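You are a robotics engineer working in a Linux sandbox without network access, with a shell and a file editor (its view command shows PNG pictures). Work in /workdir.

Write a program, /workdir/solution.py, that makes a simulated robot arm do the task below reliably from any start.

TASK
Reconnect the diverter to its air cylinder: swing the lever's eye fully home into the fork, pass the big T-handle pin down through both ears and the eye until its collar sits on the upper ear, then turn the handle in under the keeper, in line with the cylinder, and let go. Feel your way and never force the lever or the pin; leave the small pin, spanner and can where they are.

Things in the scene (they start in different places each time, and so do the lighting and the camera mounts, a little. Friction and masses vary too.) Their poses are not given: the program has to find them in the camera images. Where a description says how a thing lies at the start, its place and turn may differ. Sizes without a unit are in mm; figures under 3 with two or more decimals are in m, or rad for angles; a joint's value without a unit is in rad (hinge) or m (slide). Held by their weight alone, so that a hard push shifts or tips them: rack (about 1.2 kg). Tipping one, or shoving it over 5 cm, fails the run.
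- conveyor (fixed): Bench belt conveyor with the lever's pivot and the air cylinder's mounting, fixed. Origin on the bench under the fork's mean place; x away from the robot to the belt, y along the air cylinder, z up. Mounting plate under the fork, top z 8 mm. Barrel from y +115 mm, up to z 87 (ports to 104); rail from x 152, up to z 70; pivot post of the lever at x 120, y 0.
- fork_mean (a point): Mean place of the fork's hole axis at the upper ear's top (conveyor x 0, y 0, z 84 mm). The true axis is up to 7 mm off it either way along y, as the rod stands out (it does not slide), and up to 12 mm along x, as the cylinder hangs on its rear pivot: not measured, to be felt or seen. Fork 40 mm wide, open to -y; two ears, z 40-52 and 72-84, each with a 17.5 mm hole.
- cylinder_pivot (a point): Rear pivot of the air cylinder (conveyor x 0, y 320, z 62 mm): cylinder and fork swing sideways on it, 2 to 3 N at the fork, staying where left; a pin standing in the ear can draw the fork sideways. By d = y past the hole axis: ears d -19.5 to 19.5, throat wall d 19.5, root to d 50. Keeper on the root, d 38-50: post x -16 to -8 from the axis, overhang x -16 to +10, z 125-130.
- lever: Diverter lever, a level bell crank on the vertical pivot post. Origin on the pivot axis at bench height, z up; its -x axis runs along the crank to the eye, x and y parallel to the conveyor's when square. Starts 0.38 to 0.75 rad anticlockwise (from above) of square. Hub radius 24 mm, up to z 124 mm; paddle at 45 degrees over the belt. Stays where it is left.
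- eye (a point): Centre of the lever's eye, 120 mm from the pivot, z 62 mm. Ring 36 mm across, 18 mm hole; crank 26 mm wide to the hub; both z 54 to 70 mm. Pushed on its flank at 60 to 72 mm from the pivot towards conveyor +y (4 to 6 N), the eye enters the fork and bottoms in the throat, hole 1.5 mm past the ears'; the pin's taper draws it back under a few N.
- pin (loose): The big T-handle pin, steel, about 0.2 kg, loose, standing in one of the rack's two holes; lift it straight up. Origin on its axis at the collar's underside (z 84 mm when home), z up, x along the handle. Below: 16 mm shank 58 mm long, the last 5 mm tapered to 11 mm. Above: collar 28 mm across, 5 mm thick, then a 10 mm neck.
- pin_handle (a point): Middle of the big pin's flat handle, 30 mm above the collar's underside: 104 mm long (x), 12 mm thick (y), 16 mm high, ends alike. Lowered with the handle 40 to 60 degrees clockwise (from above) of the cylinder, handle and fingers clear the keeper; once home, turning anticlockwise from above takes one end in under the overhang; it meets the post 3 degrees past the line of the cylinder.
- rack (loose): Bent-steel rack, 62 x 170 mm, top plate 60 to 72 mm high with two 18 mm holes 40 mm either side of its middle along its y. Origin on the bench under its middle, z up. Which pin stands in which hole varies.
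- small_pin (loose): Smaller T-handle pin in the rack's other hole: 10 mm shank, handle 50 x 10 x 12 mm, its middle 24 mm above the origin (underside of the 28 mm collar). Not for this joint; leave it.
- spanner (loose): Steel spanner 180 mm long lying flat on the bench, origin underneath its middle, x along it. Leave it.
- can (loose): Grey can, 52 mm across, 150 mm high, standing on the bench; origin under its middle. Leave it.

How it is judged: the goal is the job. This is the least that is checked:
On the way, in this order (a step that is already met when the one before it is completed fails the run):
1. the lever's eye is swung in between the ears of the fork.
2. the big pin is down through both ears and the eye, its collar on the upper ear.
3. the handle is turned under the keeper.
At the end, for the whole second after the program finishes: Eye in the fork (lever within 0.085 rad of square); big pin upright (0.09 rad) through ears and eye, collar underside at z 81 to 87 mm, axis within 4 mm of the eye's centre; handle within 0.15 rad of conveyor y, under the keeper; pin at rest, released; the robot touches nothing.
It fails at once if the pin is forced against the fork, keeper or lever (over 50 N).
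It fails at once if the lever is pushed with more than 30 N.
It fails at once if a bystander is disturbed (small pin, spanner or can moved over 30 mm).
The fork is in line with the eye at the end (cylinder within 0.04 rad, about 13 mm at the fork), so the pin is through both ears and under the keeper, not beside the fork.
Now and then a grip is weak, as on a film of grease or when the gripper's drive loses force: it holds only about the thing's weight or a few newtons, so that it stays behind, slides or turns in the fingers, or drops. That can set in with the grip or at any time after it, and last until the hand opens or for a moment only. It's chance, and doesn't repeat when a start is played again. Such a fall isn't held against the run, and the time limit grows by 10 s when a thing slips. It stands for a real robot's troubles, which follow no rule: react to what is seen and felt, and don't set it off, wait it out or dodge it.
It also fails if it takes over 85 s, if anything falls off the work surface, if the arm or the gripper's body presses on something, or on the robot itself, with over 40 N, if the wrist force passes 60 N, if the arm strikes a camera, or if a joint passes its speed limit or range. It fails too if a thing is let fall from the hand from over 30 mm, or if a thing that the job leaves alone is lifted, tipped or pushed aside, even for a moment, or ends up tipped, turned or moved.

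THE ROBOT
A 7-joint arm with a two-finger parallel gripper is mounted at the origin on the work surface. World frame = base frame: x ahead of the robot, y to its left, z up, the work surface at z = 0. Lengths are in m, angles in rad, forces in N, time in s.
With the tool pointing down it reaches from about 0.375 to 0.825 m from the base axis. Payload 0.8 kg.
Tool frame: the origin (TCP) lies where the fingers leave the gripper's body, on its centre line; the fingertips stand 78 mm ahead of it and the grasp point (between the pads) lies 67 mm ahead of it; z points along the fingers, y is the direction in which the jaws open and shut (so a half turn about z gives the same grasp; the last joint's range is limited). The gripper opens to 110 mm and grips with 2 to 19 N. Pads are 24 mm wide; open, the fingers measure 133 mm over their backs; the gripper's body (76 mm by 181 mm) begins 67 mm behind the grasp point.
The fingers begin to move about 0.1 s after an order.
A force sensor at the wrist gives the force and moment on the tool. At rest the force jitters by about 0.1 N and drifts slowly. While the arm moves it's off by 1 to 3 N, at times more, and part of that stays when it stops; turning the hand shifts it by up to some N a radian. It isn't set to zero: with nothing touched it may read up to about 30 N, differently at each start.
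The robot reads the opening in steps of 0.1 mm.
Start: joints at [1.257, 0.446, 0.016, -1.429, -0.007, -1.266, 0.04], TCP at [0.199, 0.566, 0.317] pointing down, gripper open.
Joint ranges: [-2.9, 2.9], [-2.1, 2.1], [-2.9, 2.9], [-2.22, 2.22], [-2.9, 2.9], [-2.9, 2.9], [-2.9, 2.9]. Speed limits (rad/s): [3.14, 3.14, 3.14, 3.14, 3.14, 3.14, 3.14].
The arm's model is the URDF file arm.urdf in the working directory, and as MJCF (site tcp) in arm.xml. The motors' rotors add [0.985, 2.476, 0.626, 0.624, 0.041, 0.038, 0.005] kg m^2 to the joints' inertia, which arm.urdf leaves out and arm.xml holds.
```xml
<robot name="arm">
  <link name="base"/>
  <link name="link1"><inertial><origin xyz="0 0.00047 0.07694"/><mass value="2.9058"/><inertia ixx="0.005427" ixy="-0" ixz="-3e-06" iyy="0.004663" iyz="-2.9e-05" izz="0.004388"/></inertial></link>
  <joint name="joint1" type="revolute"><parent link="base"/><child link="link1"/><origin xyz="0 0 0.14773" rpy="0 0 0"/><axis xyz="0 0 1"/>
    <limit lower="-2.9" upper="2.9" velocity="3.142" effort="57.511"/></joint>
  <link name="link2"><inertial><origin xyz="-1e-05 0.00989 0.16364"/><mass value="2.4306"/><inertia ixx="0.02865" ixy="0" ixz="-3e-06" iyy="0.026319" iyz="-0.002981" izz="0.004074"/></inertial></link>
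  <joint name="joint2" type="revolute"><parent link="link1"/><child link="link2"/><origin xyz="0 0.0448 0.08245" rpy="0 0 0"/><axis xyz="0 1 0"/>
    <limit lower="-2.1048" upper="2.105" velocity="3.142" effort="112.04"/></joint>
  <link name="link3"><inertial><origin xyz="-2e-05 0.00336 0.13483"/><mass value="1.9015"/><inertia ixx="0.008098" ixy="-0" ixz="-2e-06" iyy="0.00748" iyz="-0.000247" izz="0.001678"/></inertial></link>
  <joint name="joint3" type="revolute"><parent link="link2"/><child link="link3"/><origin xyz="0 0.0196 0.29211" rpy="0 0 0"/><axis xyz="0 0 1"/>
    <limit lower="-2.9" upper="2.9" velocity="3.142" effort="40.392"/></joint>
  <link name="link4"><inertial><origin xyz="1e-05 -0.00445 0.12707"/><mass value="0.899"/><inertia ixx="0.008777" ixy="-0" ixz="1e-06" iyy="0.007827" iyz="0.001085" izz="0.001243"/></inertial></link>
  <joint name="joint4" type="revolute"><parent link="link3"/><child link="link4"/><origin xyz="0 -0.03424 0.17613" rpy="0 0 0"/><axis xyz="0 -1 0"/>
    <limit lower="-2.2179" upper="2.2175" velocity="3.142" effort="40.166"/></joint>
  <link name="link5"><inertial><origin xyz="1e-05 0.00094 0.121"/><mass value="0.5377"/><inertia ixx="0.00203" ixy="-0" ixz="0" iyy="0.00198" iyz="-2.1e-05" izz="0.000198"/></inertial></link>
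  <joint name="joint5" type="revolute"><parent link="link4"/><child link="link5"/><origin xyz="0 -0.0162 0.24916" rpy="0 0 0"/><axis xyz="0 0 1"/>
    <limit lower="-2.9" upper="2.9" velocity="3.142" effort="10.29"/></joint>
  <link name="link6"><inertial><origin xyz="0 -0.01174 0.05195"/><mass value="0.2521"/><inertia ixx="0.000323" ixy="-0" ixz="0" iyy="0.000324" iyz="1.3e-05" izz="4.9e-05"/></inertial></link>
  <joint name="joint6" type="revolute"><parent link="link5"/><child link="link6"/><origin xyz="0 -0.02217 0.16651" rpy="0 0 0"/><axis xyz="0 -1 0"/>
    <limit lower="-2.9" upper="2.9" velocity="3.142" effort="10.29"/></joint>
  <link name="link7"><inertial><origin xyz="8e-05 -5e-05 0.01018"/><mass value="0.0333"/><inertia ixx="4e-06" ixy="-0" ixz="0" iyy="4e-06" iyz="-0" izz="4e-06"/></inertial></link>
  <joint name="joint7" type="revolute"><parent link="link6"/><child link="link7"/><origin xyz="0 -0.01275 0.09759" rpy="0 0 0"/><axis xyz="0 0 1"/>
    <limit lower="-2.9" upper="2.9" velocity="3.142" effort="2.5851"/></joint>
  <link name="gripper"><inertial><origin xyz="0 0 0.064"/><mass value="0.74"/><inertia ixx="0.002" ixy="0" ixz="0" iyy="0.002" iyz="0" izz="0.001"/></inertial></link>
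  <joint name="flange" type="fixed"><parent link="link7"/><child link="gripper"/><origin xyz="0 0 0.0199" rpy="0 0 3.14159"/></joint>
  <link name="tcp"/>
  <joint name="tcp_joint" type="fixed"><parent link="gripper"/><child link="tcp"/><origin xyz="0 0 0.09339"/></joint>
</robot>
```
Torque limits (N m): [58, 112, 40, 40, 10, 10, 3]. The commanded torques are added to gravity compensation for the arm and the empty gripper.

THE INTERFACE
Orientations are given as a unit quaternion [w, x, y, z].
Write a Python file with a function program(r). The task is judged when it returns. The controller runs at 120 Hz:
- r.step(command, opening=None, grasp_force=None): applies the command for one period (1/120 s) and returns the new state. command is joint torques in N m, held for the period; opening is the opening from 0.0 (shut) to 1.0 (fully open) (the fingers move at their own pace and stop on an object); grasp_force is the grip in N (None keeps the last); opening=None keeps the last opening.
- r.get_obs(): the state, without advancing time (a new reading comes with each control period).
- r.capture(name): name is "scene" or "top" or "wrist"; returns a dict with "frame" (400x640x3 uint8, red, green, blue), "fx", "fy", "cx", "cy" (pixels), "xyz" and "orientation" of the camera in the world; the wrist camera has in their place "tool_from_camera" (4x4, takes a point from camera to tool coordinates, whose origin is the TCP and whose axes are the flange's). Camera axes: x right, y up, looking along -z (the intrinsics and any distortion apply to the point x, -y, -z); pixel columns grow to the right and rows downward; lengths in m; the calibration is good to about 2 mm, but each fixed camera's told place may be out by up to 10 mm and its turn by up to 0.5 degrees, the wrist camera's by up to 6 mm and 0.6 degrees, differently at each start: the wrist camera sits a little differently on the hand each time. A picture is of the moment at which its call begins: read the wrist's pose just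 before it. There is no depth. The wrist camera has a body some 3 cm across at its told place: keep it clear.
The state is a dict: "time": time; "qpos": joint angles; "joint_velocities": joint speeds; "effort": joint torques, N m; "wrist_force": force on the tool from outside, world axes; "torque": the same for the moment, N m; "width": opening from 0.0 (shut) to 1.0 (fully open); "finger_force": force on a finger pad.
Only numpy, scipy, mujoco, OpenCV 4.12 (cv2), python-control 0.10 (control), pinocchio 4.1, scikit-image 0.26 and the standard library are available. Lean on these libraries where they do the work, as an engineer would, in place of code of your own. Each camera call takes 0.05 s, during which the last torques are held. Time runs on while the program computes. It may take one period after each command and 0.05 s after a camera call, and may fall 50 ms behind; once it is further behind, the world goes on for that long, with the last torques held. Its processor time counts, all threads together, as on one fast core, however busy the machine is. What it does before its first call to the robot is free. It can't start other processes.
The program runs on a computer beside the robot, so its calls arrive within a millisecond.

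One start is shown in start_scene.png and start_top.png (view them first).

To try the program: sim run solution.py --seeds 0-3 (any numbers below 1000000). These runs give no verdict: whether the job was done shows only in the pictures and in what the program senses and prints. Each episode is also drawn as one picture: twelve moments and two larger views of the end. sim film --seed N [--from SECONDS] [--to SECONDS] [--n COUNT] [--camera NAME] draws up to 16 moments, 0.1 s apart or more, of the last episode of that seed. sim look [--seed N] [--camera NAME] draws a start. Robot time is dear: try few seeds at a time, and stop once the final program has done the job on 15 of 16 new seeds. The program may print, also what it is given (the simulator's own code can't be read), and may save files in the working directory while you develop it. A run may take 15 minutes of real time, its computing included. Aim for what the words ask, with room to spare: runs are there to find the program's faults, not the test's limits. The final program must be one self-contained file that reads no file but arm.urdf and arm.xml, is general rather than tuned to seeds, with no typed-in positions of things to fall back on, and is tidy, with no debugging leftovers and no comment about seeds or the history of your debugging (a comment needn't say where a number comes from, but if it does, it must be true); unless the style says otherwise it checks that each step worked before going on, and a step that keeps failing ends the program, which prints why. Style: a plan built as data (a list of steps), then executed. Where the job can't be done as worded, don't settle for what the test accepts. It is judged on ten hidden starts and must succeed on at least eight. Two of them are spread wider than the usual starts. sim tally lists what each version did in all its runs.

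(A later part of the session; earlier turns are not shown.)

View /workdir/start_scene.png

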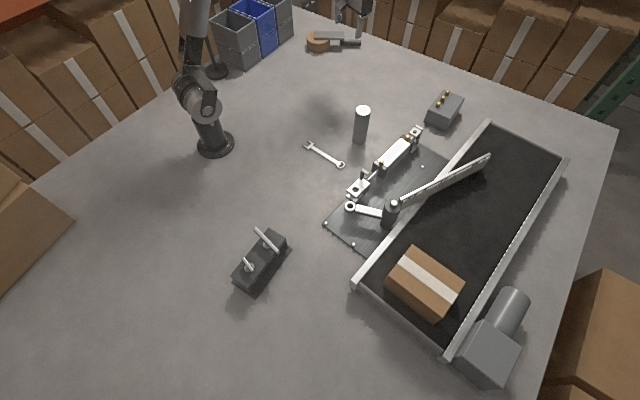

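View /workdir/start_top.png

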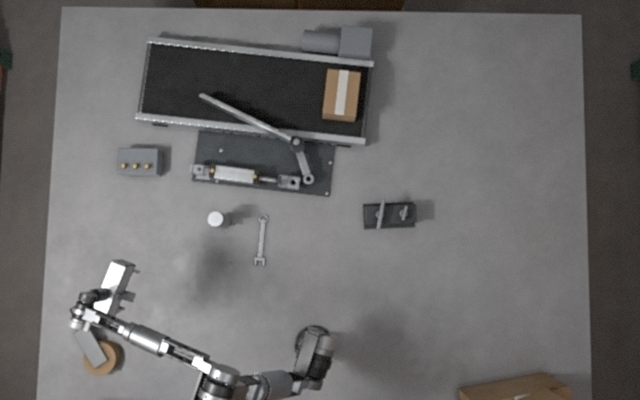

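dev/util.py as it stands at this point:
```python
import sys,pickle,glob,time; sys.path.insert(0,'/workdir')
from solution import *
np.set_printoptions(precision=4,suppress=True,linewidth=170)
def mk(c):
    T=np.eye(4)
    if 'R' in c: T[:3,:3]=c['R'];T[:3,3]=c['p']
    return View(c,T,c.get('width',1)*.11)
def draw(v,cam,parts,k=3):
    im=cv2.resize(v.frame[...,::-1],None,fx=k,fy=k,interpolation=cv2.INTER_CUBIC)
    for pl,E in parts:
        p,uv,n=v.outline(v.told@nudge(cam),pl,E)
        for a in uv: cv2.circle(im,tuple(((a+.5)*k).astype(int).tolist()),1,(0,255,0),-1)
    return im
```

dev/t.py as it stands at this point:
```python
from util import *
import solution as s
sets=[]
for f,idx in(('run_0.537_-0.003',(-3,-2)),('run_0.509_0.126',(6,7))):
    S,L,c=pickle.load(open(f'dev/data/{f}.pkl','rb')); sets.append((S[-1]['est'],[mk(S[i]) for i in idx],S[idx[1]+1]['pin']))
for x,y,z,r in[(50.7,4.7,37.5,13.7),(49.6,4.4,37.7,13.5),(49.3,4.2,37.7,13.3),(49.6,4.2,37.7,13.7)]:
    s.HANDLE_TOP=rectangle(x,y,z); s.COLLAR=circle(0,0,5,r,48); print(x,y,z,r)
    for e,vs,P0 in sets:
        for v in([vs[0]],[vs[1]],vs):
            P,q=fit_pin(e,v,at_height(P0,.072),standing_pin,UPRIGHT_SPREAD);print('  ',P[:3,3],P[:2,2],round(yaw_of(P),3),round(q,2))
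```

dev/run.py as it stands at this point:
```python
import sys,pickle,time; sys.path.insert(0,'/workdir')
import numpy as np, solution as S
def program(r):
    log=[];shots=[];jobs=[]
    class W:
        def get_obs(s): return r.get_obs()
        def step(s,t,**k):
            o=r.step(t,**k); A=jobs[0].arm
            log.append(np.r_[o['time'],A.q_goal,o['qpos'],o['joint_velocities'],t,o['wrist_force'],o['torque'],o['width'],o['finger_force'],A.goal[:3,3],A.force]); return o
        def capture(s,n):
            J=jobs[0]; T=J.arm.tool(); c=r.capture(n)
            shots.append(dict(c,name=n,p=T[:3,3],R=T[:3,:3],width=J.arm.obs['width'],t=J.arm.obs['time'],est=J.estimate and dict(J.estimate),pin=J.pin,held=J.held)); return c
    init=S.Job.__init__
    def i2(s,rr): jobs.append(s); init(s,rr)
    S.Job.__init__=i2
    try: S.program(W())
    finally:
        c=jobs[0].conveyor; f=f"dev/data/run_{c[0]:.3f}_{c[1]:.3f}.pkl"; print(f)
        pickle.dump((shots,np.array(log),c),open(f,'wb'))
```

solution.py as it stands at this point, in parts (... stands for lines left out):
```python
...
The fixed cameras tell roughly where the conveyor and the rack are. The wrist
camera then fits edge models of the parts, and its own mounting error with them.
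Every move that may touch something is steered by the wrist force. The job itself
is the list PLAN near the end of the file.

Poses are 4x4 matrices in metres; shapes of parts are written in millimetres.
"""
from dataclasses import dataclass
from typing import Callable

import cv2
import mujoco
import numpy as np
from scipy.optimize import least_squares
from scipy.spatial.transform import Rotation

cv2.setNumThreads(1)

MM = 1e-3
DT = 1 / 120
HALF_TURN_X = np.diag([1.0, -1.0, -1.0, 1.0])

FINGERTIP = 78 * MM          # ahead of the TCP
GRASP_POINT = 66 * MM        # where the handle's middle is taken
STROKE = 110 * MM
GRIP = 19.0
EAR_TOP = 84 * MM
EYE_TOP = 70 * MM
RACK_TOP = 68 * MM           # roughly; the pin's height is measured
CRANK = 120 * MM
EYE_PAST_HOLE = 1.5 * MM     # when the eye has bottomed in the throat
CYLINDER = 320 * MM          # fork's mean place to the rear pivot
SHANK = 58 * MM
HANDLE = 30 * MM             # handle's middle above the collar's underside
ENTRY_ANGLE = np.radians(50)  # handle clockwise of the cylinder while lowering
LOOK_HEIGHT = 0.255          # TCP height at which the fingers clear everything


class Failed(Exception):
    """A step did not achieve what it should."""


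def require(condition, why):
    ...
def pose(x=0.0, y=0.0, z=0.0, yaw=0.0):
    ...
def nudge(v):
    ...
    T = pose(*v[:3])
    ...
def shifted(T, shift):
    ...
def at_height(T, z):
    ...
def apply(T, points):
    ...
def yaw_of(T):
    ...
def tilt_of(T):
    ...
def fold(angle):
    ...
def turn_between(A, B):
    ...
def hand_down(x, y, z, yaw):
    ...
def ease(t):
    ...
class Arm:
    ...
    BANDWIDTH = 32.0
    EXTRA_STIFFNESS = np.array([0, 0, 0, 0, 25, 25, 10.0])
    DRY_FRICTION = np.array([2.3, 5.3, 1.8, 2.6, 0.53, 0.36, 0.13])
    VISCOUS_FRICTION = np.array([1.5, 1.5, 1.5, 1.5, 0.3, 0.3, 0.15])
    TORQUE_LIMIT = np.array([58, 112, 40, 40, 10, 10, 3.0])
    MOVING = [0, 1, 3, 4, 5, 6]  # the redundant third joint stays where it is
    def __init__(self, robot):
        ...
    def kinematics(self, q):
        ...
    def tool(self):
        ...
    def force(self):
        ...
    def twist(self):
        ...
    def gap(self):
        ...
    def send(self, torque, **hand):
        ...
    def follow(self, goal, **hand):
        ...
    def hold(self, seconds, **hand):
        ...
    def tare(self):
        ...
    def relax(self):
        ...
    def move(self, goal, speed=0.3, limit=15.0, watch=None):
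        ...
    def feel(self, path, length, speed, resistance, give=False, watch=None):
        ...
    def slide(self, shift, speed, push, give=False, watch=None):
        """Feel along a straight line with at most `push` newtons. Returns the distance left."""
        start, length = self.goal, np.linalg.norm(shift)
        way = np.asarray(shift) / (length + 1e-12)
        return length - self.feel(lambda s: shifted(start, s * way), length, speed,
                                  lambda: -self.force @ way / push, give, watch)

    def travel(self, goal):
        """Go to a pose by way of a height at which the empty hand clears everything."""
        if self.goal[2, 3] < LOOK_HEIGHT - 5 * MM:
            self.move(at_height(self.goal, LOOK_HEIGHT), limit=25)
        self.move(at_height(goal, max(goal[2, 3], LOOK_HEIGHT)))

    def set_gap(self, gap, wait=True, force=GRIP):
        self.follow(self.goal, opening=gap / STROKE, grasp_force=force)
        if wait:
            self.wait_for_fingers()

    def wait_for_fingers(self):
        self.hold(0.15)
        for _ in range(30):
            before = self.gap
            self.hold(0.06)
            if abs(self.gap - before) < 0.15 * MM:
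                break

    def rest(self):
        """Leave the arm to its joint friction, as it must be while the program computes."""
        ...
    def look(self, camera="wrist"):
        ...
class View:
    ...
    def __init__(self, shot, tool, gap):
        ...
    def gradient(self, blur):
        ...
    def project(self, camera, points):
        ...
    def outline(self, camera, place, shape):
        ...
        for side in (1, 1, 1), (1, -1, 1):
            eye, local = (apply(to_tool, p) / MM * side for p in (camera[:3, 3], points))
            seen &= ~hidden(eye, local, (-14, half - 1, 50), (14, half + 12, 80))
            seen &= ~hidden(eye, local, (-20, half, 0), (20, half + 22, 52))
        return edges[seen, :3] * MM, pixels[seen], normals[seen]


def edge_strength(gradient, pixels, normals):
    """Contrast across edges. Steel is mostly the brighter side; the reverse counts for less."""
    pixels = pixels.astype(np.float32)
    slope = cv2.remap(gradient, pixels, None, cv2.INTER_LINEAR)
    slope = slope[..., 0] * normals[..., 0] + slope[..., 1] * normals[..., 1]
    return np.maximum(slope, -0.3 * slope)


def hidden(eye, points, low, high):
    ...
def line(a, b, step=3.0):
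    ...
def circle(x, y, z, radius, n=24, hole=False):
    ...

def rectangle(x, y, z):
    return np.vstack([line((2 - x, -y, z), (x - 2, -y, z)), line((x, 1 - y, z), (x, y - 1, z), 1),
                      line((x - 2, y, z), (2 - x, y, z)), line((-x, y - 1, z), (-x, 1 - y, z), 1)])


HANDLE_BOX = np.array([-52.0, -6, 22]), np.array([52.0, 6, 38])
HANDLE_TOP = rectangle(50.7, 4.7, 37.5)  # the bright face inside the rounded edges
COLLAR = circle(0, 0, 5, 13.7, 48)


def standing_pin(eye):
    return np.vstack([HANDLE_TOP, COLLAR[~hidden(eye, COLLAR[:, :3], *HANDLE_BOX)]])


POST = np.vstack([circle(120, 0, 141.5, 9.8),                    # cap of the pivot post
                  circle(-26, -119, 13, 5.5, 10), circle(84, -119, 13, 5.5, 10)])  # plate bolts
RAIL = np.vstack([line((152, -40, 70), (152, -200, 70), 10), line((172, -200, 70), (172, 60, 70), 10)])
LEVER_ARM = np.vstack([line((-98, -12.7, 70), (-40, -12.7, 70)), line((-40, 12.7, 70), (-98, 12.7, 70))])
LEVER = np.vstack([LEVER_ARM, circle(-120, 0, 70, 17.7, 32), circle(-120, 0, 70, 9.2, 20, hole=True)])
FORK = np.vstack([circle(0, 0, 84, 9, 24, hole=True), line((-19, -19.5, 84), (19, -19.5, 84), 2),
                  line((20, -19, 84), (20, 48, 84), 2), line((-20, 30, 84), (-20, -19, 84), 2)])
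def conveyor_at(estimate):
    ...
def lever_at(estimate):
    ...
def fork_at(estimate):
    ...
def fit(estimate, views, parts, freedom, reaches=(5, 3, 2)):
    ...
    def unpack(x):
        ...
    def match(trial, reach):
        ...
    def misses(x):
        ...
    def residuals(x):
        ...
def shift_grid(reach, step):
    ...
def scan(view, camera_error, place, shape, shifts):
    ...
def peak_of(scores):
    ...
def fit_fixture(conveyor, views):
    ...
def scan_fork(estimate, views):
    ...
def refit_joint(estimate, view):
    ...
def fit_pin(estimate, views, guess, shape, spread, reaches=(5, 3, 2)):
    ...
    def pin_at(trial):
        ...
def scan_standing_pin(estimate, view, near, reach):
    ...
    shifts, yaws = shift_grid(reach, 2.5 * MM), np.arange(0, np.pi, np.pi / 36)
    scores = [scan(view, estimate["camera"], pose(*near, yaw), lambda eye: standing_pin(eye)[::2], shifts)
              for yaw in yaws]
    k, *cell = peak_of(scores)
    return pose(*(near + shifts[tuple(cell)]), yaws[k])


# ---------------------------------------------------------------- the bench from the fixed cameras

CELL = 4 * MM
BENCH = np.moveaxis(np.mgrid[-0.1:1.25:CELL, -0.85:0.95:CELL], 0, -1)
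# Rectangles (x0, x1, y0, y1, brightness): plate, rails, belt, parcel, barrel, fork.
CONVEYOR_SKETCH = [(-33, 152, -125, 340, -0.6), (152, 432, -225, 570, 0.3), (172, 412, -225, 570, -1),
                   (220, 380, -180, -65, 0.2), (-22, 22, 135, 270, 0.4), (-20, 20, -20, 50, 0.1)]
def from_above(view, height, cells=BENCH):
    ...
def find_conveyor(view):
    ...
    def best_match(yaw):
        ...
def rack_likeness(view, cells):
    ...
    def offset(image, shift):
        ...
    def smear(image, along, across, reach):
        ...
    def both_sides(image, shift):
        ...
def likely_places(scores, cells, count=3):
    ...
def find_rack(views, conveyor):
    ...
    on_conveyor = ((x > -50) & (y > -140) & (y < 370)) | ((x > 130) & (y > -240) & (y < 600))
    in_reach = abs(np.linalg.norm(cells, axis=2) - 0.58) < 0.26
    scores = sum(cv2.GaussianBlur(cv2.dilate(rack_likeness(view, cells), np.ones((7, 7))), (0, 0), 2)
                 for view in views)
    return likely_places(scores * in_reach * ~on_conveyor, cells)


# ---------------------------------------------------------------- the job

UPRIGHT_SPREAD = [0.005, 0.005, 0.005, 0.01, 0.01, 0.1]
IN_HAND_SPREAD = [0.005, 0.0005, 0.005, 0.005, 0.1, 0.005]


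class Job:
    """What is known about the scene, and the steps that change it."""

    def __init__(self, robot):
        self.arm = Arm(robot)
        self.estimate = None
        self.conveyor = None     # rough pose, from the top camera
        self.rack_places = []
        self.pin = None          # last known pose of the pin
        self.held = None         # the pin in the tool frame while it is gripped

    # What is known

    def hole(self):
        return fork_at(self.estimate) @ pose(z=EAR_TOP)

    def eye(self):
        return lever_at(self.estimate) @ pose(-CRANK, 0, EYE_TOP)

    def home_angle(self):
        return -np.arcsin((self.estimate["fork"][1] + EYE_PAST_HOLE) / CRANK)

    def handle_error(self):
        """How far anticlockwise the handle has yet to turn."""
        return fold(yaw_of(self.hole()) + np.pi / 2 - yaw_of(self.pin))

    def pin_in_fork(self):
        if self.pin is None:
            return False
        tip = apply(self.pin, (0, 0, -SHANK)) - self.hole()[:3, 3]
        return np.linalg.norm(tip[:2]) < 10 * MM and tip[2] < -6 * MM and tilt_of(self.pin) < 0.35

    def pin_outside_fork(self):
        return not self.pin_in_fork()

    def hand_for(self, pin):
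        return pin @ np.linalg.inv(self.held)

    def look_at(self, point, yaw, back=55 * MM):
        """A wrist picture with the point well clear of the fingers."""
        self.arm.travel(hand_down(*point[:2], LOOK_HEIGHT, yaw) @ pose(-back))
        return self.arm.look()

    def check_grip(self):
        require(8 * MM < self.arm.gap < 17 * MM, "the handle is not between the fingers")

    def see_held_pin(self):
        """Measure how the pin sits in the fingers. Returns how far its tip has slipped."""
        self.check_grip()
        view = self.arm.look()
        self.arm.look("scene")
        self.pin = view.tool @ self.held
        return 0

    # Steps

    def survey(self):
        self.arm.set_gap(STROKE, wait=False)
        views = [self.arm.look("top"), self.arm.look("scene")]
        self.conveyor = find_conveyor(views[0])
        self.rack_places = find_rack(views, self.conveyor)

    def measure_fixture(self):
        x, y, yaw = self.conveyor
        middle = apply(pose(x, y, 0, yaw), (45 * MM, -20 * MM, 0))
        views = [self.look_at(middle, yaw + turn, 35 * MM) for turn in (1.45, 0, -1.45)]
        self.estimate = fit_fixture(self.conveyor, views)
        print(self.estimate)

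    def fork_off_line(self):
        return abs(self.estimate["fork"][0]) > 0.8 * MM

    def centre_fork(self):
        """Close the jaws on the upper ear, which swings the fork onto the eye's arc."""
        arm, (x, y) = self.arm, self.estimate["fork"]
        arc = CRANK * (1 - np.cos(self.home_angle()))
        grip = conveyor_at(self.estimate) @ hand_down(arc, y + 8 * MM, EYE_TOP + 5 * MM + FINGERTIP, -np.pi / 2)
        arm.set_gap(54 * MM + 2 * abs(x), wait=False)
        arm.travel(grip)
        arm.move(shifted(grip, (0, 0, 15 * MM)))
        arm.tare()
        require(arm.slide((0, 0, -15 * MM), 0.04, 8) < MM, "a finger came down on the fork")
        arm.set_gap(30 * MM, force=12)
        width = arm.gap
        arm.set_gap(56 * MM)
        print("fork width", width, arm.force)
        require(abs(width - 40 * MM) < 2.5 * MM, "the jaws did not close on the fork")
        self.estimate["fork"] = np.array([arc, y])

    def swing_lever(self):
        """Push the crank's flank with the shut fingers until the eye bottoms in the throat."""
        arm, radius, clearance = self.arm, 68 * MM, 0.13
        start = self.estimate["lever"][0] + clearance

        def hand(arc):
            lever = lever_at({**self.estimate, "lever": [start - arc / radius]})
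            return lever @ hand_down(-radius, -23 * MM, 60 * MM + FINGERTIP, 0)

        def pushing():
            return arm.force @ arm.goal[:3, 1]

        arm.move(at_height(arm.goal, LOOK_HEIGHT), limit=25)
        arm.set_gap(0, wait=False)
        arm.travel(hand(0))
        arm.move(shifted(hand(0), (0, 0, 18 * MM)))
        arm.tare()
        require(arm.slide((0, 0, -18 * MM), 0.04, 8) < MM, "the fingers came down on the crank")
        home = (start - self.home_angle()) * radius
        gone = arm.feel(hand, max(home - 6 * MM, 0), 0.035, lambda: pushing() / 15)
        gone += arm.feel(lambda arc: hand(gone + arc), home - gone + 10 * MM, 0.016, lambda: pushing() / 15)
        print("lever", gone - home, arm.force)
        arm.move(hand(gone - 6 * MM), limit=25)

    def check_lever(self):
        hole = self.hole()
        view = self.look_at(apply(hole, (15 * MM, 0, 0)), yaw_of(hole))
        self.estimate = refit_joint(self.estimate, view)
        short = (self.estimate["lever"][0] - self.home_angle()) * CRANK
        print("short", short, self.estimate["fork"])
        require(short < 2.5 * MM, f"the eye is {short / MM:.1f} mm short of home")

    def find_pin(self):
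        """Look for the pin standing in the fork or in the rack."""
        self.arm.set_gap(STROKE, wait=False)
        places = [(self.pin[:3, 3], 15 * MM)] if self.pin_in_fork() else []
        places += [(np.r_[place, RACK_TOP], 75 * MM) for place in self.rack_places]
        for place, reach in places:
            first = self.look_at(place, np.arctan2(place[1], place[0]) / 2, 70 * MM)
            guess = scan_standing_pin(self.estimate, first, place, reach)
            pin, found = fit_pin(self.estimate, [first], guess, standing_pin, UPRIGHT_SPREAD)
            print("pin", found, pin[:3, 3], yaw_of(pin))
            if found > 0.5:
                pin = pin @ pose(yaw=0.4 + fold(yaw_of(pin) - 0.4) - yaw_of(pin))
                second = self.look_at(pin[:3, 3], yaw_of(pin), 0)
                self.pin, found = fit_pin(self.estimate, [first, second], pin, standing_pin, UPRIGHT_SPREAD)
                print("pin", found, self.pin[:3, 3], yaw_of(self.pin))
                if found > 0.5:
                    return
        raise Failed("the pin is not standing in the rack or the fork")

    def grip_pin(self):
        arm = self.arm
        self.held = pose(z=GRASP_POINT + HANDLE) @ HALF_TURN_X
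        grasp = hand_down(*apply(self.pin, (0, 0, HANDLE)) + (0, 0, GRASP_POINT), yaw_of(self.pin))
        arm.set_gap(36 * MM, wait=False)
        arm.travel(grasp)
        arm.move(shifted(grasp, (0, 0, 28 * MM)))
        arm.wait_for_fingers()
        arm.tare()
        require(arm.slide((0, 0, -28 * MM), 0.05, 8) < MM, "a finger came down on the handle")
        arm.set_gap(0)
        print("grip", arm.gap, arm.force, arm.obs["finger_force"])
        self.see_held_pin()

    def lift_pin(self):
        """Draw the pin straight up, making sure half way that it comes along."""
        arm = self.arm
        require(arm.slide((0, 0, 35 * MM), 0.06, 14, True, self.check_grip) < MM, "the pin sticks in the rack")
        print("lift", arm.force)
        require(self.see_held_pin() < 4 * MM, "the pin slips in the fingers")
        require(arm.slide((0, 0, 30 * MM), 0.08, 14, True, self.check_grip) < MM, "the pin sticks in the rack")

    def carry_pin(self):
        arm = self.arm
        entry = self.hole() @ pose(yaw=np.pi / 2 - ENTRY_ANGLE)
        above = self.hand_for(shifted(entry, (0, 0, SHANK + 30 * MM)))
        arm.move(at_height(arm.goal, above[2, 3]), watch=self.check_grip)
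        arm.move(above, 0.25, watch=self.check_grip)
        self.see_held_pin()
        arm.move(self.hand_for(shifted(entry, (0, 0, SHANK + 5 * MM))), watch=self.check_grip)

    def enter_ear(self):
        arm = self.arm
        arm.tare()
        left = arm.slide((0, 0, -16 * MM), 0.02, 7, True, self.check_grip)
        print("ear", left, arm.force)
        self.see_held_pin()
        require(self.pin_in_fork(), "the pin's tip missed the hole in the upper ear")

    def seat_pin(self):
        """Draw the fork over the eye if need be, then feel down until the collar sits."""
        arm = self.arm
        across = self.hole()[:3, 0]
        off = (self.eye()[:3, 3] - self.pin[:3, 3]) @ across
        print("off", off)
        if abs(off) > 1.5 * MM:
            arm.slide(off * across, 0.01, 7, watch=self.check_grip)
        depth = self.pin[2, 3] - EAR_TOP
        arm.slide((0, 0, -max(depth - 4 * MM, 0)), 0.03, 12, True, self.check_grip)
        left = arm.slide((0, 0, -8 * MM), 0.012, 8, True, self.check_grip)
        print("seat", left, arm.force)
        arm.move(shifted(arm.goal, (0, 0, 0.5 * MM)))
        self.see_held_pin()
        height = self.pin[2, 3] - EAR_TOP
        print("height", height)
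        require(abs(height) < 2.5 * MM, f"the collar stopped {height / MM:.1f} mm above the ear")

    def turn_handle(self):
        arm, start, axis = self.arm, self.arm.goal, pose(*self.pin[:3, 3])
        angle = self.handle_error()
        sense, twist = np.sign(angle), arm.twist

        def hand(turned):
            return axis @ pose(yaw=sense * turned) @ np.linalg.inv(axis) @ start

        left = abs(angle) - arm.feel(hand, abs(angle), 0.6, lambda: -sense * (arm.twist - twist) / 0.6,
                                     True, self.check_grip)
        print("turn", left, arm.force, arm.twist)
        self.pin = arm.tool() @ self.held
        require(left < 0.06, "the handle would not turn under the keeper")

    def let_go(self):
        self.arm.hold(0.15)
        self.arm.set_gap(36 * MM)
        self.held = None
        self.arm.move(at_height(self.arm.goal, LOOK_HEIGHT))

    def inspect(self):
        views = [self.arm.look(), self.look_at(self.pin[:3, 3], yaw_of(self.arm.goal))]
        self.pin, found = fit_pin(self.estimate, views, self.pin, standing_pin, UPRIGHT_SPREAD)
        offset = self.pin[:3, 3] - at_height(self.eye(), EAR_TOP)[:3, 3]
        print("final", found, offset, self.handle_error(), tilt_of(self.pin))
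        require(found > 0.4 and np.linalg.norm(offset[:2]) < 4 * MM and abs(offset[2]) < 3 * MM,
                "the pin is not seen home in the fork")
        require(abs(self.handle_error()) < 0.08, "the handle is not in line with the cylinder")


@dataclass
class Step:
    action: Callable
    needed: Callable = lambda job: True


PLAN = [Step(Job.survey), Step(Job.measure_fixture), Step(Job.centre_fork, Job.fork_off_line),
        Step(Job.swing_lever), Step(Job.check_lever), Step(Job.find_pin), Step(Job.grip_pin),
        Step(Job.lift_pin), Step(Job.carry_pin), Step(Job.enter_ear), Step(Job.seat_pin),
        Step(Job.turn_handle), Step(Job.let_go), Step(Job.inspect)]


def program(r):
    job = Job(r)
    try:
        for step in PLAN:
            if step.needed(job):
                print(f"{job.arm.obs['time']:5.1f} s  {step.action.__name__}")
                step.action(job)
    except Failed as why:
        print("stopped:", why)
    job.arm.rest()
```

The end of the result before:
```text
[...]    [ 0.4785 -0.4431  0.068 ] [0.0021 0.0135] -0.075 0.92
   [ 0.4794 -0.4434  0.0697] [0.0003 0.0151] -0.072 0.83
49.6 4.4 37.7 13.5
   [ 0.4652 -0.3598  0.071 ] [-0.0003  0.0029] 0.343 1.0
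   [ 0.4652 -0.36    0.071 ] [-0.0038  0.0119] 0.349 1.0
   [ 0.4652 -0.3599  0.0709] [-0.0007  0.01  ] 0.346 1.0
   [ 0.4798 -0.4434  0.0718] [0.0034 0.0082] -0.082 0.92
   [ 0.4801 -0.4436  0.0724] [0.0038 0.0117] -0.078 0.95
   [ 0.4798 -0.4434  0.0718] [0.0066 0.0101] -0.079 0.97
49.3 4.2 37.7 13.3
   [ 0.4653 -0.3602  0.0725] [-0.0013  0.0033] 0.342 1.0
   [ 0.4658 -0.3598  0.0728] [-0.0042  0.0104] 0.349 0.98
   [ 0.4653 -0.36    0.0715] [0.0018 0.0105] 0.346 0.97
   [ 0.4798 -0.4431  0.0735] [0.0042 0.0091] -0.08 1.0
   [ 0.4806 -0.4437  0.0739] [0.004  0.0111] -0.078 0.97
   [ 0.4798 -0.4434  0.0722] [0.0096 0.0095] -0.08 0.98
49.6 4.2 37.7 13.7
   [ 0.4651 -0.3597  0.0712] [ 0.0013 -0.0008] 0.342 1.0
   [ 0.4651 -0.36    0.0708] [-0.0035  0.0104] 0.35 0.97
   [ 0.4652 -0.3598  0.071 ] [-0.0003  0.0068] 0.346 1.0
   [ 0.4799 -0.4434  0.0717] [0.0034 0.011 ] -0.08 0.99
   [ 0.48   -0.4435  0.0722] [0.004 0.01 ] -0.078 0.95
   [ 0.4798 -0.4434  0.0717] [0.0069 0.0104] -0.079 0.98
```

```bash
cd /workdir; python - <<'E'
s=open('solution.py').read()
s=s.replace("rectangle(50.7, 4.7, 37.5)","rectangle(49.6, 4.3, 37.7)").replace("circle(0, 0, 5, 13.7, 48)","circle(0, 0, 5, 13.5, 48)")
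s=s.replace("RACK_TOP = 68 * MM           # roughly; the pin's height is measured","RACK_TOP = 72 * MM")
s=s.replace('''POST = np''','''def locked_pin(eye):
    """The pin at home with its +x end under the keeper."""
    edges = standing_pin(eye)
    return edges[~hidden(eye, edges[:, :3], (36, -12, 39), (54, 18, 47))]


POST = np''',1)
s=s.replace('''# ---------------------------------------------------------------- the bench from''','''def handle_end_height(estimate, view, held):
    """How far above its place in `held` the near end of the gripped handle appears.

    The fingers hide nearly all else of the pin, so a turn in the fingers also shows as this.
    """
    camera, heights = view.told @ nudge(estimate["camera"]), np.arange(30, -45, -0.25)
    end = line((49.6, -3, 37.7), (49.6, 3, 37.7), 0.5)[:, :3]
    pixels = view.project(camera, apply(view.tool @ held, (end + heights[:, None, None] * (0, 0, 1)) * MM))
    inward = pixels[0, 0] - pixels[-1, 0]
    strength = edge_strength(view.sharp, pixels, inward / np.linalg.norm(inward), reverse=0).mean(axis=1)
    peaks, _ = find_peaks(strength, height=max(0.4 * strength.max(), 0.12))
    require(len(peaks), "the handle's end is not to be seen")
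    return heights[peaks[0]] * MM


# ---------------------------------------------------------------- the bench from''')
s=s.replace("def edge_strength(gradient, pixels, normals):","def edge_strength(gradient, pixels, normals, reverse=0.3):").replace("-0.3 * slope","-reverse * slope")
s=s.replace("from scipy.spatial","from scipy.signal import find_peaks\nfrom scipy.spatial")
s=s[:s.index("# ---------------------------------------------------------------- the job")]
s+='''# ---------------------------------------------------------------- the job

UPRIGHT = [0.005, 0.005, 0.005, 0.002, 0.002, 0.1]  # spreads for a fit of the pin's pose
LEANING = [0.005, 0.005, 0.010, 0.050, 0.050, 0.1]


def depth_in(hole, pin):
    """How far the pin's tip is down a hole; zero if it is elsewhere."""
    if pin is None or tilt_of(pin) > 0.35:
        return 0.0
    tip = apply(pin, (0, 0, -SHANK)) - hole[:3, 3]
    return max(-tip[2], 0.0) if np.linalg.norm(tip[:2]) < 15 * MM else 0.0


class Job:
    """What is known about the scene, and the actions that the plan is made of."""

    def __init__(self, robot):
        self.arm = Arm(robot)
        self.conveyor = None     # rough pose, from the top camera
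        self.rack_places = []
        self.estimate = None
        self.rack_hole = None    # the pin's pose as it stood in the rack
        self.seen = None         # the pin's pose when it was last out of the hand
        self.held = None         # the pin in the tool frame while it is gripped
        self.end_height = 0.0    # what handle_end_height() gave for the fresh grip

    # What is known

    @property
    def pin(self):
        return self.seen if self.held is None else self.arm.tool() @ self.held

    @property
    def hole(self):
        return fork_at(self.estimate) @ pose(z=EAR_TOP)

    @property
    def entry(self):
        """The pin at home, its handle clear of the keeper."""
        return self.hole @ pose(yaw=np.pi / 2 - ENTRY_ANGLE)

    def home_angle(self):
        return -np.arcsin((self.estimate["fork"][1] + EYE_PAST_HOLE) / CRANK)

    def fork_offset(self):
        """How far the fork hangs to the side of the eye's arc."""
        return self.estimate["fork"][0] - CRANK * (1 - np.cos(self.home_angle()))

    def fork_off_line(self):
        return abs(self.fork_offset()) > 1.3 * MM

    def eye_not_home(self):
        return (self.estimate["lever"][0] - self.home_angle()) * CRANK > 2 * MM

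    def pin_outside_fork(self):
        return depth_in(self.hole, self.pin) < 8 * MM

    def handle_error(self):
        """How far anticlockwise the handle has yet to turn."""
        return fold(yaw_of(self.hole) + np.pi / 2 - yaw_of(self.pin))

    # Looking and feeling

    def look_at(self, point, yaw, back=55 * MM):
        """A wrist picture with the TCP `back` behind the point, which clears it of the fingers."""
        self.arm.travel(hand_down(*point[:2], LOOK_HEIGHT, yaw) @ pose(-back))
        return self.arm.look()

    def hand_for(self, pin):
        return pin @ np.linalg.inv(self.held)

    def has_pin(self):
        return 8 * MM < self.arm.gap < 20 * MM

    def check_grip(self):
        require(self.has_pin(), "the pin has left the fingers")

    def track_slip(self):
        """See how far the pin has slid up in the fingers, and allow for it from now on."""
        view = self.arm.look()
        self.check_grip()
        slip = handle_end_height(self.estimate, view, self.held) - self.end_height
        print("   slip", round(slip / MM, 1), self.arm.obs["finger_force"])
        if abs(slip) < 2 * MM:
            return 0.0
        print(f"         the pin has slid {slip / MM:+.0f} mm in the fingers")
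        self.held = self.held @ pose(z=slip)
        return slip

    def lower_pin(self, distance, speed, push):
        return self.arm.slide((0, 0, -distance), speed, push, True, self.check_grip)

    def raise_pin(self, height, speed=0.08):
        """Draw the pin straight up until its collar is at a height."""
        rise = max(height - self.pin[2, 3], 0)
        left = self.arm.slide((0, 0, rise), speed, 16, True, self.check_grip)
        require(left < 2 * MM, "the pin sticks in its hole")

    def carry_to(self, hole):
        self.raise_pin(CARRY_HEIGHT, 0.12)
        self.arm.move(self.hand_for(at_height(hole, CARRY_HEIGHT)), watch=self.check_grip)
        self.track_slip()

    def feel_into(self, hole):
        """Get the tip well down a hole, trying to either side along the handle if it is stopped."""
        for aside in np.array([0, 4, -4, 8, -8]) * MM:
            self.arm.move(self.hand_for(hole @ pose(aside, 0, SHANK + 5 * MM)), watch=self.check_grip)
            self.arm.tare()
            self.lower_pin(35 * MM, 0.035, 10)
            self.track_slip()
            print("   depth", depth_in(hole, self.pin), self.arm.force)
            if depth_in(hole, self.pin) > DEEP:
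                return
            self.raise_pin(hole[2, 3] + SHANK + 5 * MM, 0.04)
        raise Failed("the pin's tip does not go down the hole")

    # Actions

    def survey(self):
        views = [self.arm.look("top"), self.arm.look("scene")]
        self.conveyor = find_conveyor(views[0])
        self.rack_places = find_rack(views, self.conveyor)

    def measure_fixture(self):
        x, y, yaw = self.conveyor
        middle = apply(pose(x, y, 0, yaw), (45 * MM, -20 * MM, 0))
        turns = np.array([1.45, 0, -1.45])
        if yaw_of(self.arm.goal) < yaw:  # a second try goes back the other way, from other angles
            turns = np.array([-1.1, 0.4, 1.7])
        views = [self.look_at(middle, yaw + turn, 35 * MM) for turn in turns]
        self.estimate = fit_fixture(self.conveyor, views)
        print("  ", {k: v.round(4).tolist() for k, v in self.estimate.items()})

    def centre_fork(self):
        """Close the jaws on the upper ear, which swings the fork onto the eye's arc."""
        arm, offset = self.arm, self.fork_offset()
        x, y = self.estimate["fork"] - (offset, 0)
        grip = conveyor_at(self.estimate) @ hand_down(x, y + 8 * MM, EYE_TOP + 5 * MM + FINGERTIP, -np.pi / 2)
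        arm.set_gap(54 * MM + 2 * abs(offset), wait=False)
        arm.reach_down(grip, 15 * MM)
        arm.set_gap(30 * MM, force=12)
        width = arm.gap
        arm.set_gap(56 * MM)
        require(abs(width - 40 * MM) < 2.5 * MM, "the jaws did not close on the fork")
        self.estimate["fork"] = np.array([x, y])

    def swing_lever(self):
        """Push the crank's flank with the shut fingers until the eye bottoms in the throat."""
        arm, radius = self.arm, 68 * MM
        start = self.estimate["lever"][0] + 8 * MM / radius

        def hand(arc):
            lever = lever_at({**self.estimate, "lever": [start - arc / radius]})
            return lever @ hand_down(-radius, -23 * MM, 60 * MM + FINGERTIP, 0)

        def resistance():
            return arm.force @ arm.goal[:3, 1] / 15

        arm.rise()
        arm.set_gap(0, wait=False)
        arm.reach_down(hand(0), 18 * MM)
        home = (start - self.home_angle()) * radius
        gone = arm.feel(hand, max(home - 4 * MM, 0), 0.04, resistance)
        gone += arm.feel(lambda arc: hand(gone + arc), home - gone + 12 * MM, 0.018, resistance)
        print("   lever", gone - home, arm.force)
        arm.move(hand(gone - 8 * MM), limit=25)

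    def measure_joint(self):
        view = self.look_at(apply(self.hole, (15 * MM, 0, 0)), yaw_of(self.hole))
        self.estimate = refit_joint(self.estimate, view)
        print("   short", (self.estimate["lever"][0] - self.home_angle()) * CRANK, self.fork_offset())

    def check_joint(self):
        self.measure_joint()
        require(not self.eye_not_home(), "the eye is not home in the fork")
        require(not self.fork_off_line(), "the fork is not in line with the eye")

    def see_standing_pin(self, place, reach, heights, spread):
        """The pin's pose if it stands near a place, else None."""
        first = self.look_at(place, np.arctan2(place[1], place[0]) / 2 + 0.3, 70 * MM)
        fits = [fit_pin(self.estimate, [first], scan_standing_pin(self.estimate, first, np.r_[place, z], reach),
                        standing_pin, spread) for z in heights]
        pin, found = max(fits, key=lambda result: result[1])
        print("   pin", found, pin[:3, 3], yaw_of(pin))
        if found < 0.5:
            return None
        pin = pin @ pose(yaw=0.6 + fold(yaw_of(pin) - 0.6) - yaw_of(pin))
        second = self.look_at(pin[:3, 3], yaw_of(pin), 0)
        pin, found = fit_pin(self.estimate, [first, second], pin, standing_pin, spread)
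        print("   pin", found, pin[:3, 3], yaw_of(pin), tilt_of(pin))
        return pin if found > 0.5 else None

    def find_pin(self):
        """Look for the pin standing in the fork, if it has been there, or in the rack."""
        self.arm.set_gap(STROKE, wait=False)
        if self.seen is not None and np.linalg.norm((self.seen - self.hole)[:2, 3]) < 30 * MM:
            heights = EAR_TOP + np.array([0, 14, 28, 42]) * MM
            self.seen = self.see_standing_pin(self.hole[:2, 3], 12 * MM, heights, LEANING)
            if not self.pin_outside_fork():
                return
        for place in self.rack_places:
            self.seen = self.see_standing_pin(place, 75 * MM, [RACK_TOP], UPRIGHT)
            if self.seen is not None:
                self.rack_hole, self.rack_places = self.seen, [self.seen[:2, 3]]
                return
        raise Failed("the pin is not standing in the rack or the fork")

    def grip_pin(self):
        arm, pin = self.arm, self.seen
        arm.set_gap(36 * MM, wait=False)
        arm.reach_down(hand_down(*apply(pin, (0, 0, HANDLE)) + (0, 0, GRASP_POINT), yaw_of(pin)), 28 * MM)
        arm.set_gap(0)
        pitch = -np.arcsin(pin[2, 0])
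        self.held = pose(z=GRASP_POINT) @ HALF_TURN_X @ nudge((0, 0, 0, 0, pitch, 0)) @ pose(z=-HANDLE)
        self.check_grip()
        self.end_height = handle_end_height(self.estimate, arm.look(), self.held)
        print("   grip", arm.gap, arm.force, arm.obs["finger_force"], self.end_height)

    def lift_pin(self):
        """Draw the pin half way up, and make sure that it comes along."""
        self.raise_pin(self.rack_hole[2, 3] + 35 * MM)
        require(not self.track_slip(), "the pin slips in the fingers")
        require(self.arm.obs["finger_force"] > 0.7 * GRIP, "the grip has gone weak")

    def carry_pin(self):
        self.carry_to(self.entry)

    def enter_fork(self):
        self.feel_into(self.entry)

    def seat_pin(self):
        """Feel down until the collar sits on the upper ear."""
        arm, height = self.arm, self.pin[2, 3] - EAR_TOP
        if height > 4 * MM:
            if tilt_of(self.pin) > 0.02 or abs(self.handle_error() - ENTRY_ANGLE) > 0.1:
                arm.move(self.hand_for(self.entry @ pose(z=height)), 0.02, watch=self.check_grip)
            self.lower_pin(height - 4 * MM, 0.035, 14)
        left = self.lower_pin(9 * MM, 0.012, 8)
        print("   seat", left, arm.force)
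        arm.move(shifted(arm.goal, (0, 0, 0.7 * MM)))
        self.track_slip()
        height = self.pin[2, 3] - EAR_TOP
        print("   height", height)
        require(abs(height) < 2.5 * MM, f"the collar stopped {height / MM:.1f} mm above the ear")

    def turn_handle(self):
        arm, start, axis = self.arm, self.arm.goal, pose(*self.pin[:3, 3])
        angle, twist = self.handle_error(), arm.twist
        sense = np.sign(angle)

        def hand(turned):
            return axis @ pose(yaw=sense * turned) @ np.linalg.inv(axis) @ start

        arm.feel(hand, abs(angle), 0.6, lambda: -sense * (arm.twist - twist) / 0.6, True, self.check_grip)
        arm.hold(0.15)
        require(abs(self.handle_error()) < 0.06, "the handle would not turn under the keeper")

    def let_go(self):
        self.seen, self.held = self.pin, None
        self.arm.set_gap(max(self.arm.gap + 10 * MM, 36 * MM))
        self.arm.rise()

    def inspect(self):
        """From above: the pin is at home with one end of the handle under the keeper."""
        home = self.hole @ pose(yaw=np.pi / 2)
        views = [self.look_at(home[:3, 3], yaw_of(home), back) for back in (10 * MM, 100 * MM)]
        self.seen, found = fit_pin(self.estimate, views, home, locked_pin, UPRIGHT)
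        offset = self.seen[:3, 3] - home[:3, 3]
        print("   final", found, offset, self.handle_error())
        require(found > 0.5 and np.linalg.norm(offset[:2]) < 3.5 * MM and abs(offset[2]) < 3 * MM,
                "the pin is not seen at home in the fork")
        require(abs(self.handle_error()) < 0.08, "the handle is not in line with the cylinder")

    def set_down(self):
        """Free the hand: leave the pin in the hole it is in, or take it back to the rack."""
        if self.held is None:
            return
        if self.has_pin():
            hole = self.hole if depth_in(self.hole, self.pin) > DEEP else self.rack_hole
            try:
                if not depth_in(hole, self.pin):
                    self.carry_to(hole)
                    self.feel_into(hole)
                self.lower_pin(max(self.pin[2, 3] - hole[2, 3], 0), 0.04, 8)
            except Failed:
                if self.has_pin():
                    raise
        self.let_go()


@dataclass
class Step:
    name: str
    action: Callable
    needed: Callable = lambda job: True
    recovery: tuple = ()   # actions to take when it fails,
    resume: str = ""       # and the step to go on from then (itself unless named)
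    tries: int = 3


REGRIP = dict(recovery=(Job.set_down,), resume="find the pin")
PLAN = [
    Step("find the conveyor and the rack", Job.survey),
    Step("measure the lever and the fork", Job.measure_fixture),
    Step("bring the fork into line", Job.centre_fork, Job.fork_off_line, recovery=(Job.measure_joint,)),
    Step("swing the eye home", Job.swing_lever, Job.eye_not_home, recovery=(Job.measure_joint,)),
    Step("check the joint", Job.check_joint, resume="bring the fork into line"),
    Step("find the pin", Job.find_pin, tries=2),
    Step("grip the handle", Job.grip_pin, **REGRIP),
    Step("lift the pin", Job.lift_pin, Job.pin_outside_fork, **REGRIP, tries=4),
    Step("carry it to the fork", Job.carry_pin, Job.pin_outside_fork, **REGRIP),
    Step("feel it into the hole", Job.enter_fork, Job.pin_outside_fork, **REGRIP),
    Step("seat the collar", Job.seat_pin, **REGRIP),
    Step("turn the handle under the keeper", Job.turn_handle, **REGRIP),
    Step("let go", Job.let_go),
    Step("inspect", Job.inspect, resume="find the pin", tries=2),
]


def execute(plan, job):
    names, failures, index = [step.name for step in plan], Counter(), 0
    while index < len(plan):
        step = plan[index]
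        try:
            if step.needed(job):
                print(f"{job.arm.obs['time']:5.1f} s  {step.name}")
                step.action(job)
            index += 1
        except Failed as why:
            print(f"         failed: {why}")
            failures[step.name] += 1
            require(failures[step.name] < step.tries, f"'{step.name}' keeps failing: {why}")
            for action in step.recovery:
                action(job)
            index = names.index(step.resume or step.name)


def program(r):
    job = Job(r)
    try:
        execute(PLAN, job)
        print("Done: the pin is home and its handle is under the keeper.")
    except Failed as why:
        print(f"Stopped: {why}.")
    job.arm.rest()
'''
s=s.replace("from dataclasses","from collections import Counter\nfrom dataclasses")
s=s.replace("LOOK_HEIGHT = ","""DEEP = 16 * MM               # a pin this far down a hole stands by itself
CARRY_HEIGHT = 0.175         # of the collar: the tip clears the small pin and the fork
LOOK_HEIGHT = """,1)
a=s.index("    def travel(self"); b=s.index("    def set_gap")
s=s[:a]+'''    def rise(self):
        if self.goal[2, 3] < LOOK_HEIGHT - 5 * MM:
            self.move(at_height(self.goal, LOOK_HEIGHT), limit=25)

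    def travel(self, goal):
        """Go over a pose, at a height at which the empty hand clears everything."""
        self.rise()
        self.move(at_height(goal, LOOK_HEIGHT))

    def reach_down(self, goal, by_feel):
        """Come down on a pose from above, the last stretch by feel."""
        self.travel(goal)
        self.move(shifted(goal, (0, 0, by_feel)))
        self.tare()
        require(self.slide((0, 0, -by_feel), 0.045, 8) < MM, "a finger came down on something")

'''+s[b:]
a=s.index("        if wait:\n"); b=s.index("    def rest")
s=s[:a]+'''        if wait:
            self.hold(0.15)
            for _ in range(30):
                before = self.gap
                self.hold(0.06)
                if abs(self.gap - before) < 0.15 * MM:
                    break

'''+s[b:]
open('solution.py','w').write(s)
r=open('dev/run.py').read().replace("pin=J.pin,held=J.held","pin=J.pin,held=J.held,seen=J.seen")
open('dev/run.py','w').write(r)
E
cat > dev/t.py <<'E'
from util import *
S,L,c=pickle.load(open('dev/data/run_0.509_0.126.pkl','rb'))
e=S[-1]['est']; V=[mk(s) for s in S]
for i in(8,10,12,14,16): print(handle_end_height(e,V[i],S[i]['held']))
home=fork_at(e)@pose(z=EAR_TOP,yaw=np.pi/2)
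P,q=fit_pin(e,V[-2:],home,locked_pin,UPRIGHT);print(P[:3,3]-home[:3,3],q)
E
python dev/t.py && sim run dev/run.py --seeds 2-5
```

```text
-0.0035
-0.0035
-0.0015
-0.0015
-0.0015
[-0.0004 -0.0007 -0.0036] 0.7696629213483146
seed 2: ran (33.3 s, 1.09 s of it while the program computed)
  peaks (forces smoothed over 0.04 s; joint_speed as a share of its limit): {'wrist_N': 13.45, 'joint_speed': 0.74}
  printed:
      0.0 s  find the conveyor and the rack
      0.3 s  measure the lever and the fork
       {'camera': [-0.0007, -0.0052, -0.001, -0.0051, -0.0041, -0.0013], 'conveyor': [0.4738, 0.0538, -0.1782], 'fork': [0.0019, 0.0034], 'lever': [0.4431]}
      6.2 s  bring the fork into line
      9.0 s  swing the eye home
       lever 0.004563493786114016 [ -3.64349975 -12.8590558   -1.05837967]
     15.4 s  check the joint
       short -8.057072785356167e-05 -0.00014025976503264547
     16.8 s  find the pin
       pin 0.8823529411764706 [ 0.49960643 -0.28481653  0.07146983] 0.2457435258915803
       pin 0.8640776699029126 [ 0.49968616 -0.28480029  0.07114224] 0.24786141564595993 0.0016416831794880543
     19.1 s  grip the handle
       grip 0.011897305171158052 [ 0.09985652 -0.01378981 -0.16487546] 18.99900197982788 -0.004
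     21.3 s  lift the pin
       slip 0.0 18.998937606811523
     22.0 s  carry it to the fork
       slip -1.7 18.999178111553192
     24.1 s  feel it into the hole
       slip -1.7 18.998988568782806
       depth 0.029902656612526522 [0.06174341 1.37711973 0.08140602]
     26.0 s  seat the collar
       seat 0.0035205557816225122 [-0.93482541  0.84045502  8.85739784]
       slip -1.7 18.999014496803284
       height -0.0008883053336296992
     27.9 s  turn the handle under the keeper
     29.7 s  let go
     30.7 s  inspect
       final 0.5888888888888889 [ 1.79098393e-04 -1.64114970e-05 -1.55917307e-04] -0.002122025142036632
    Done: the pin is home and its handle is under the keeper.
    dev/data/run_0.493_0.047.pkl
seed 3: ran (34.55 s, 1.05 s of it while the program computed)
  peaks (forces smoothed over 0.04 s; joint_speed as a share of its limit): {'wrist_N': 13.95, 'joint_speed': 0.73}
  printed:
      0.0 s  find the conveyor and the rack
      0.3 s  measure the lever and the fork
       {'camera': [-0.0003, 0.0, 0.0026, 0.0021, 0.0021, 0.0007], 'conveyor': [0.486, 0.0433, -0.0484], 'fork': [-0.0103, -0.0005], 'lever': [0.5524]}
      6.2 s  bring the fork into line
      9.1 s  swing the eye home
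       lever 0.0050967045462865165 [  0.19790804 -13.54791996  -4.70063118]
     15.9 s  check the joint
       short -0.0006228632634772913 -0.0008048833447823312
     17.4 s  find the pin
       pin 0.9157894736842105 [ 0.4261764  -0.35705121  0.07247739] 0.10187361287194324
       pin 0.8793969849246231 [ 0.4261931  -0.3568284   0.07163933] 0.10223499099256374 0.0007135134530797827
     20.0 s  grip the handle
       grip 0.011897305171158052 [0.2031936  0.01909483 0.10851856] 18.99842619895935 -0.00175
     22.1 s  lift the pin
       slip 0.0 18.998329639434814
     22.9 s  carry it to the fork
       slip -6.5 18.9983931183815
             the pin has slid -6 mm in the fingers
     25.2 s  feel it into the hole
       slip 4.5 18.998498618602753
             the pin has slid +4 mm in the fingers
       depth 0.025434156201849405 [0.02749619 2.00509043 0.03734379]
     27.0 s  seat the collar
       seat 0.0020084331733645454 [-1.07291402  0.83061574  8.51452456]
       slip -0.2 18.998364508152008
       height -0.002334898093019122
     29.1 s  turn the handle under the keeper
     30.9 s  let go
     32.0 s  inspect
       final 0.6666666666666666 [3.91547697e-04 7.44166743e-04 7.54983833e-05] 0.0008701935925456983
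    Done: the pin is home and its handle is under the keeper.
    dev/data/run_0.496_0.022.pkl
seed 4: ran (33.76 s, 1.05 s of it while the program computed)
  peaks (forces smoothed over 0.04 s; joint_speed as a share of its limit): {'wrist_N': 14.25, 'joint_speed': 0.73}
  printed:
      0.0 s  find the conveyor and the rack
      0.3 s  measure the lever and the fork
       {'camera': [-0.0, 0.0016, -0.0037, -0.0016, 0.0008, 0.0006], 'conveyor': [0.5308, 0.0026, -0.1726], 'fork': [0.0021, -0.0013], 'lever': [0.6703]}
      6.3 s  bring the fork into line
      9.1 s  swing the eye home
       lever 0.0058202519329974 [ -0.79970409 -13.69197563  -4.08484802]
     16.3 s  check the joint
       short -0.00047974304871284537 -9.056572072874295e-05
     17.7 s  find the pin
       pin 0.9479166666666666 [ 0.55500378 -0.22977448  0.07272979] 0.4937920255251021
       pin 0.89 [ 0.55524752 -0.22953251  0.07182529] 0.4911577049689856 0.0001292219051297851
     20.0 s  grip the handle
       grip 0.011897305171158052 [0.20083021 0.10735158 0.07401516] 18.960886001586914 -0.0055
     22.1 s  lift the pin
       slip 0.0 18.96130084991455
     22.9 s  carry it to the fork
       slip 0.0 18.961111307144165
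     24.8 s  feel it into the hole
       slip 2.2 18.96040588617325
             the pin has slid +2 mm in the fingers
       depth 0.02764202122927336 [0.09398702 0.68604686 0.11211095]
     26.6 s  seat the collar
       seat 0.0063241333302817004 [-0.24461316  1.30084398  8.80209519]
       slip -2.2 18.960265517234802
             the pin has slid -2 mm in the fingers
       height -0.0002036662486070706
     28.3 s  turn the handle under the keeper
     30.1 s  let go
     31.2 s  inspect
       final 0.8555555555555555 [-0.00032267  0.00029977  0.00038527] 0.004188231193695824
    Done: the pin is home and its handle is under the keeper.
    dev/data/run_0.527_-0.003.pkl
seed 5: ran (34.19 s, 1.02 s of it while the program computed)
  peaks (forces smoothed over 0.04 s; joint_speed as a share of its limit): {'wrist_N': 13.61, 'joint_speed': 0.74}
  printed:
      0.0 s  find the conveyor and the rack
      0.3 s  measure the lever and the fork
       {'camera': [-0.0019, 0.0036, -0.0005, -0.0048, -0.0001, 0.0], 'conveyor': [0.4847, 0.0168, -0.1293], 'fork': [-0.0106, -0.0013], 'lever': [0.5256]}
      6.3 s  bring the fork into line
      9.1 s  swing the eye home
       lever 0.004872804179066513 [ -0.21243196 -13.48524139  -2.94574551]
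     15.8 s  check the joint
       short 0.00035947062352564553 -0.0010897225954442221
     17.2 s  find the pin
       pin 0.9519230769230769 [ 0.3180781  -0.38473096  0.07077406] 0.16870166913892717
       pin 0.9615384615384616 [ 0.31821441 -0.38462919  0.07113586] 0.170094614785672 0.0015883888401838084
     19.7 s  grip the handle
       grip 0.011897305171158052 [ 0.04982355  0.01137051 -0.00652832] 18.99999439716339 -0.00425
     21.9 s  lift the pin
       slip 0.0 18.999948799610138
     22.7 s  carry it to the fork
       slip 0.0 18.999794125556946
     25.1 s  feel it into the hole
       slip 0.0 18.99981379508972
       depth 0.029859629054357538 [0.520246   1.48682911 0.09793577]
     26.9 s  seat the collar
       seat 0.0036084920716239963 [0.11253119 1.20755194 8.5097946 ]
       slip 0.0 18.99981915950775
       height -0.0008324814792850521
     28.8 s  turn the handle under the keeper
     30.6 s  let go
     31.6 s  inspect
       final 0.6222222222222222 [ 0.00063707 -0.0004941  -0.0017873 ] 0.005384973975777418
    Done: the pin is home and its handle is under the keeper.
    dev/data/run_0.492_0.007.pkl
seed 2 drawn, picture: /workdir/pics/film_9_2.png
seed 3 drawn, picture: /workdir/pics/film_9_3.png
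seed 4 drawn, picture: /workdir/pics/film_9_4.png
seed 5 drawn, picture: /workdir/pics/film_9_5.png
4 run
```

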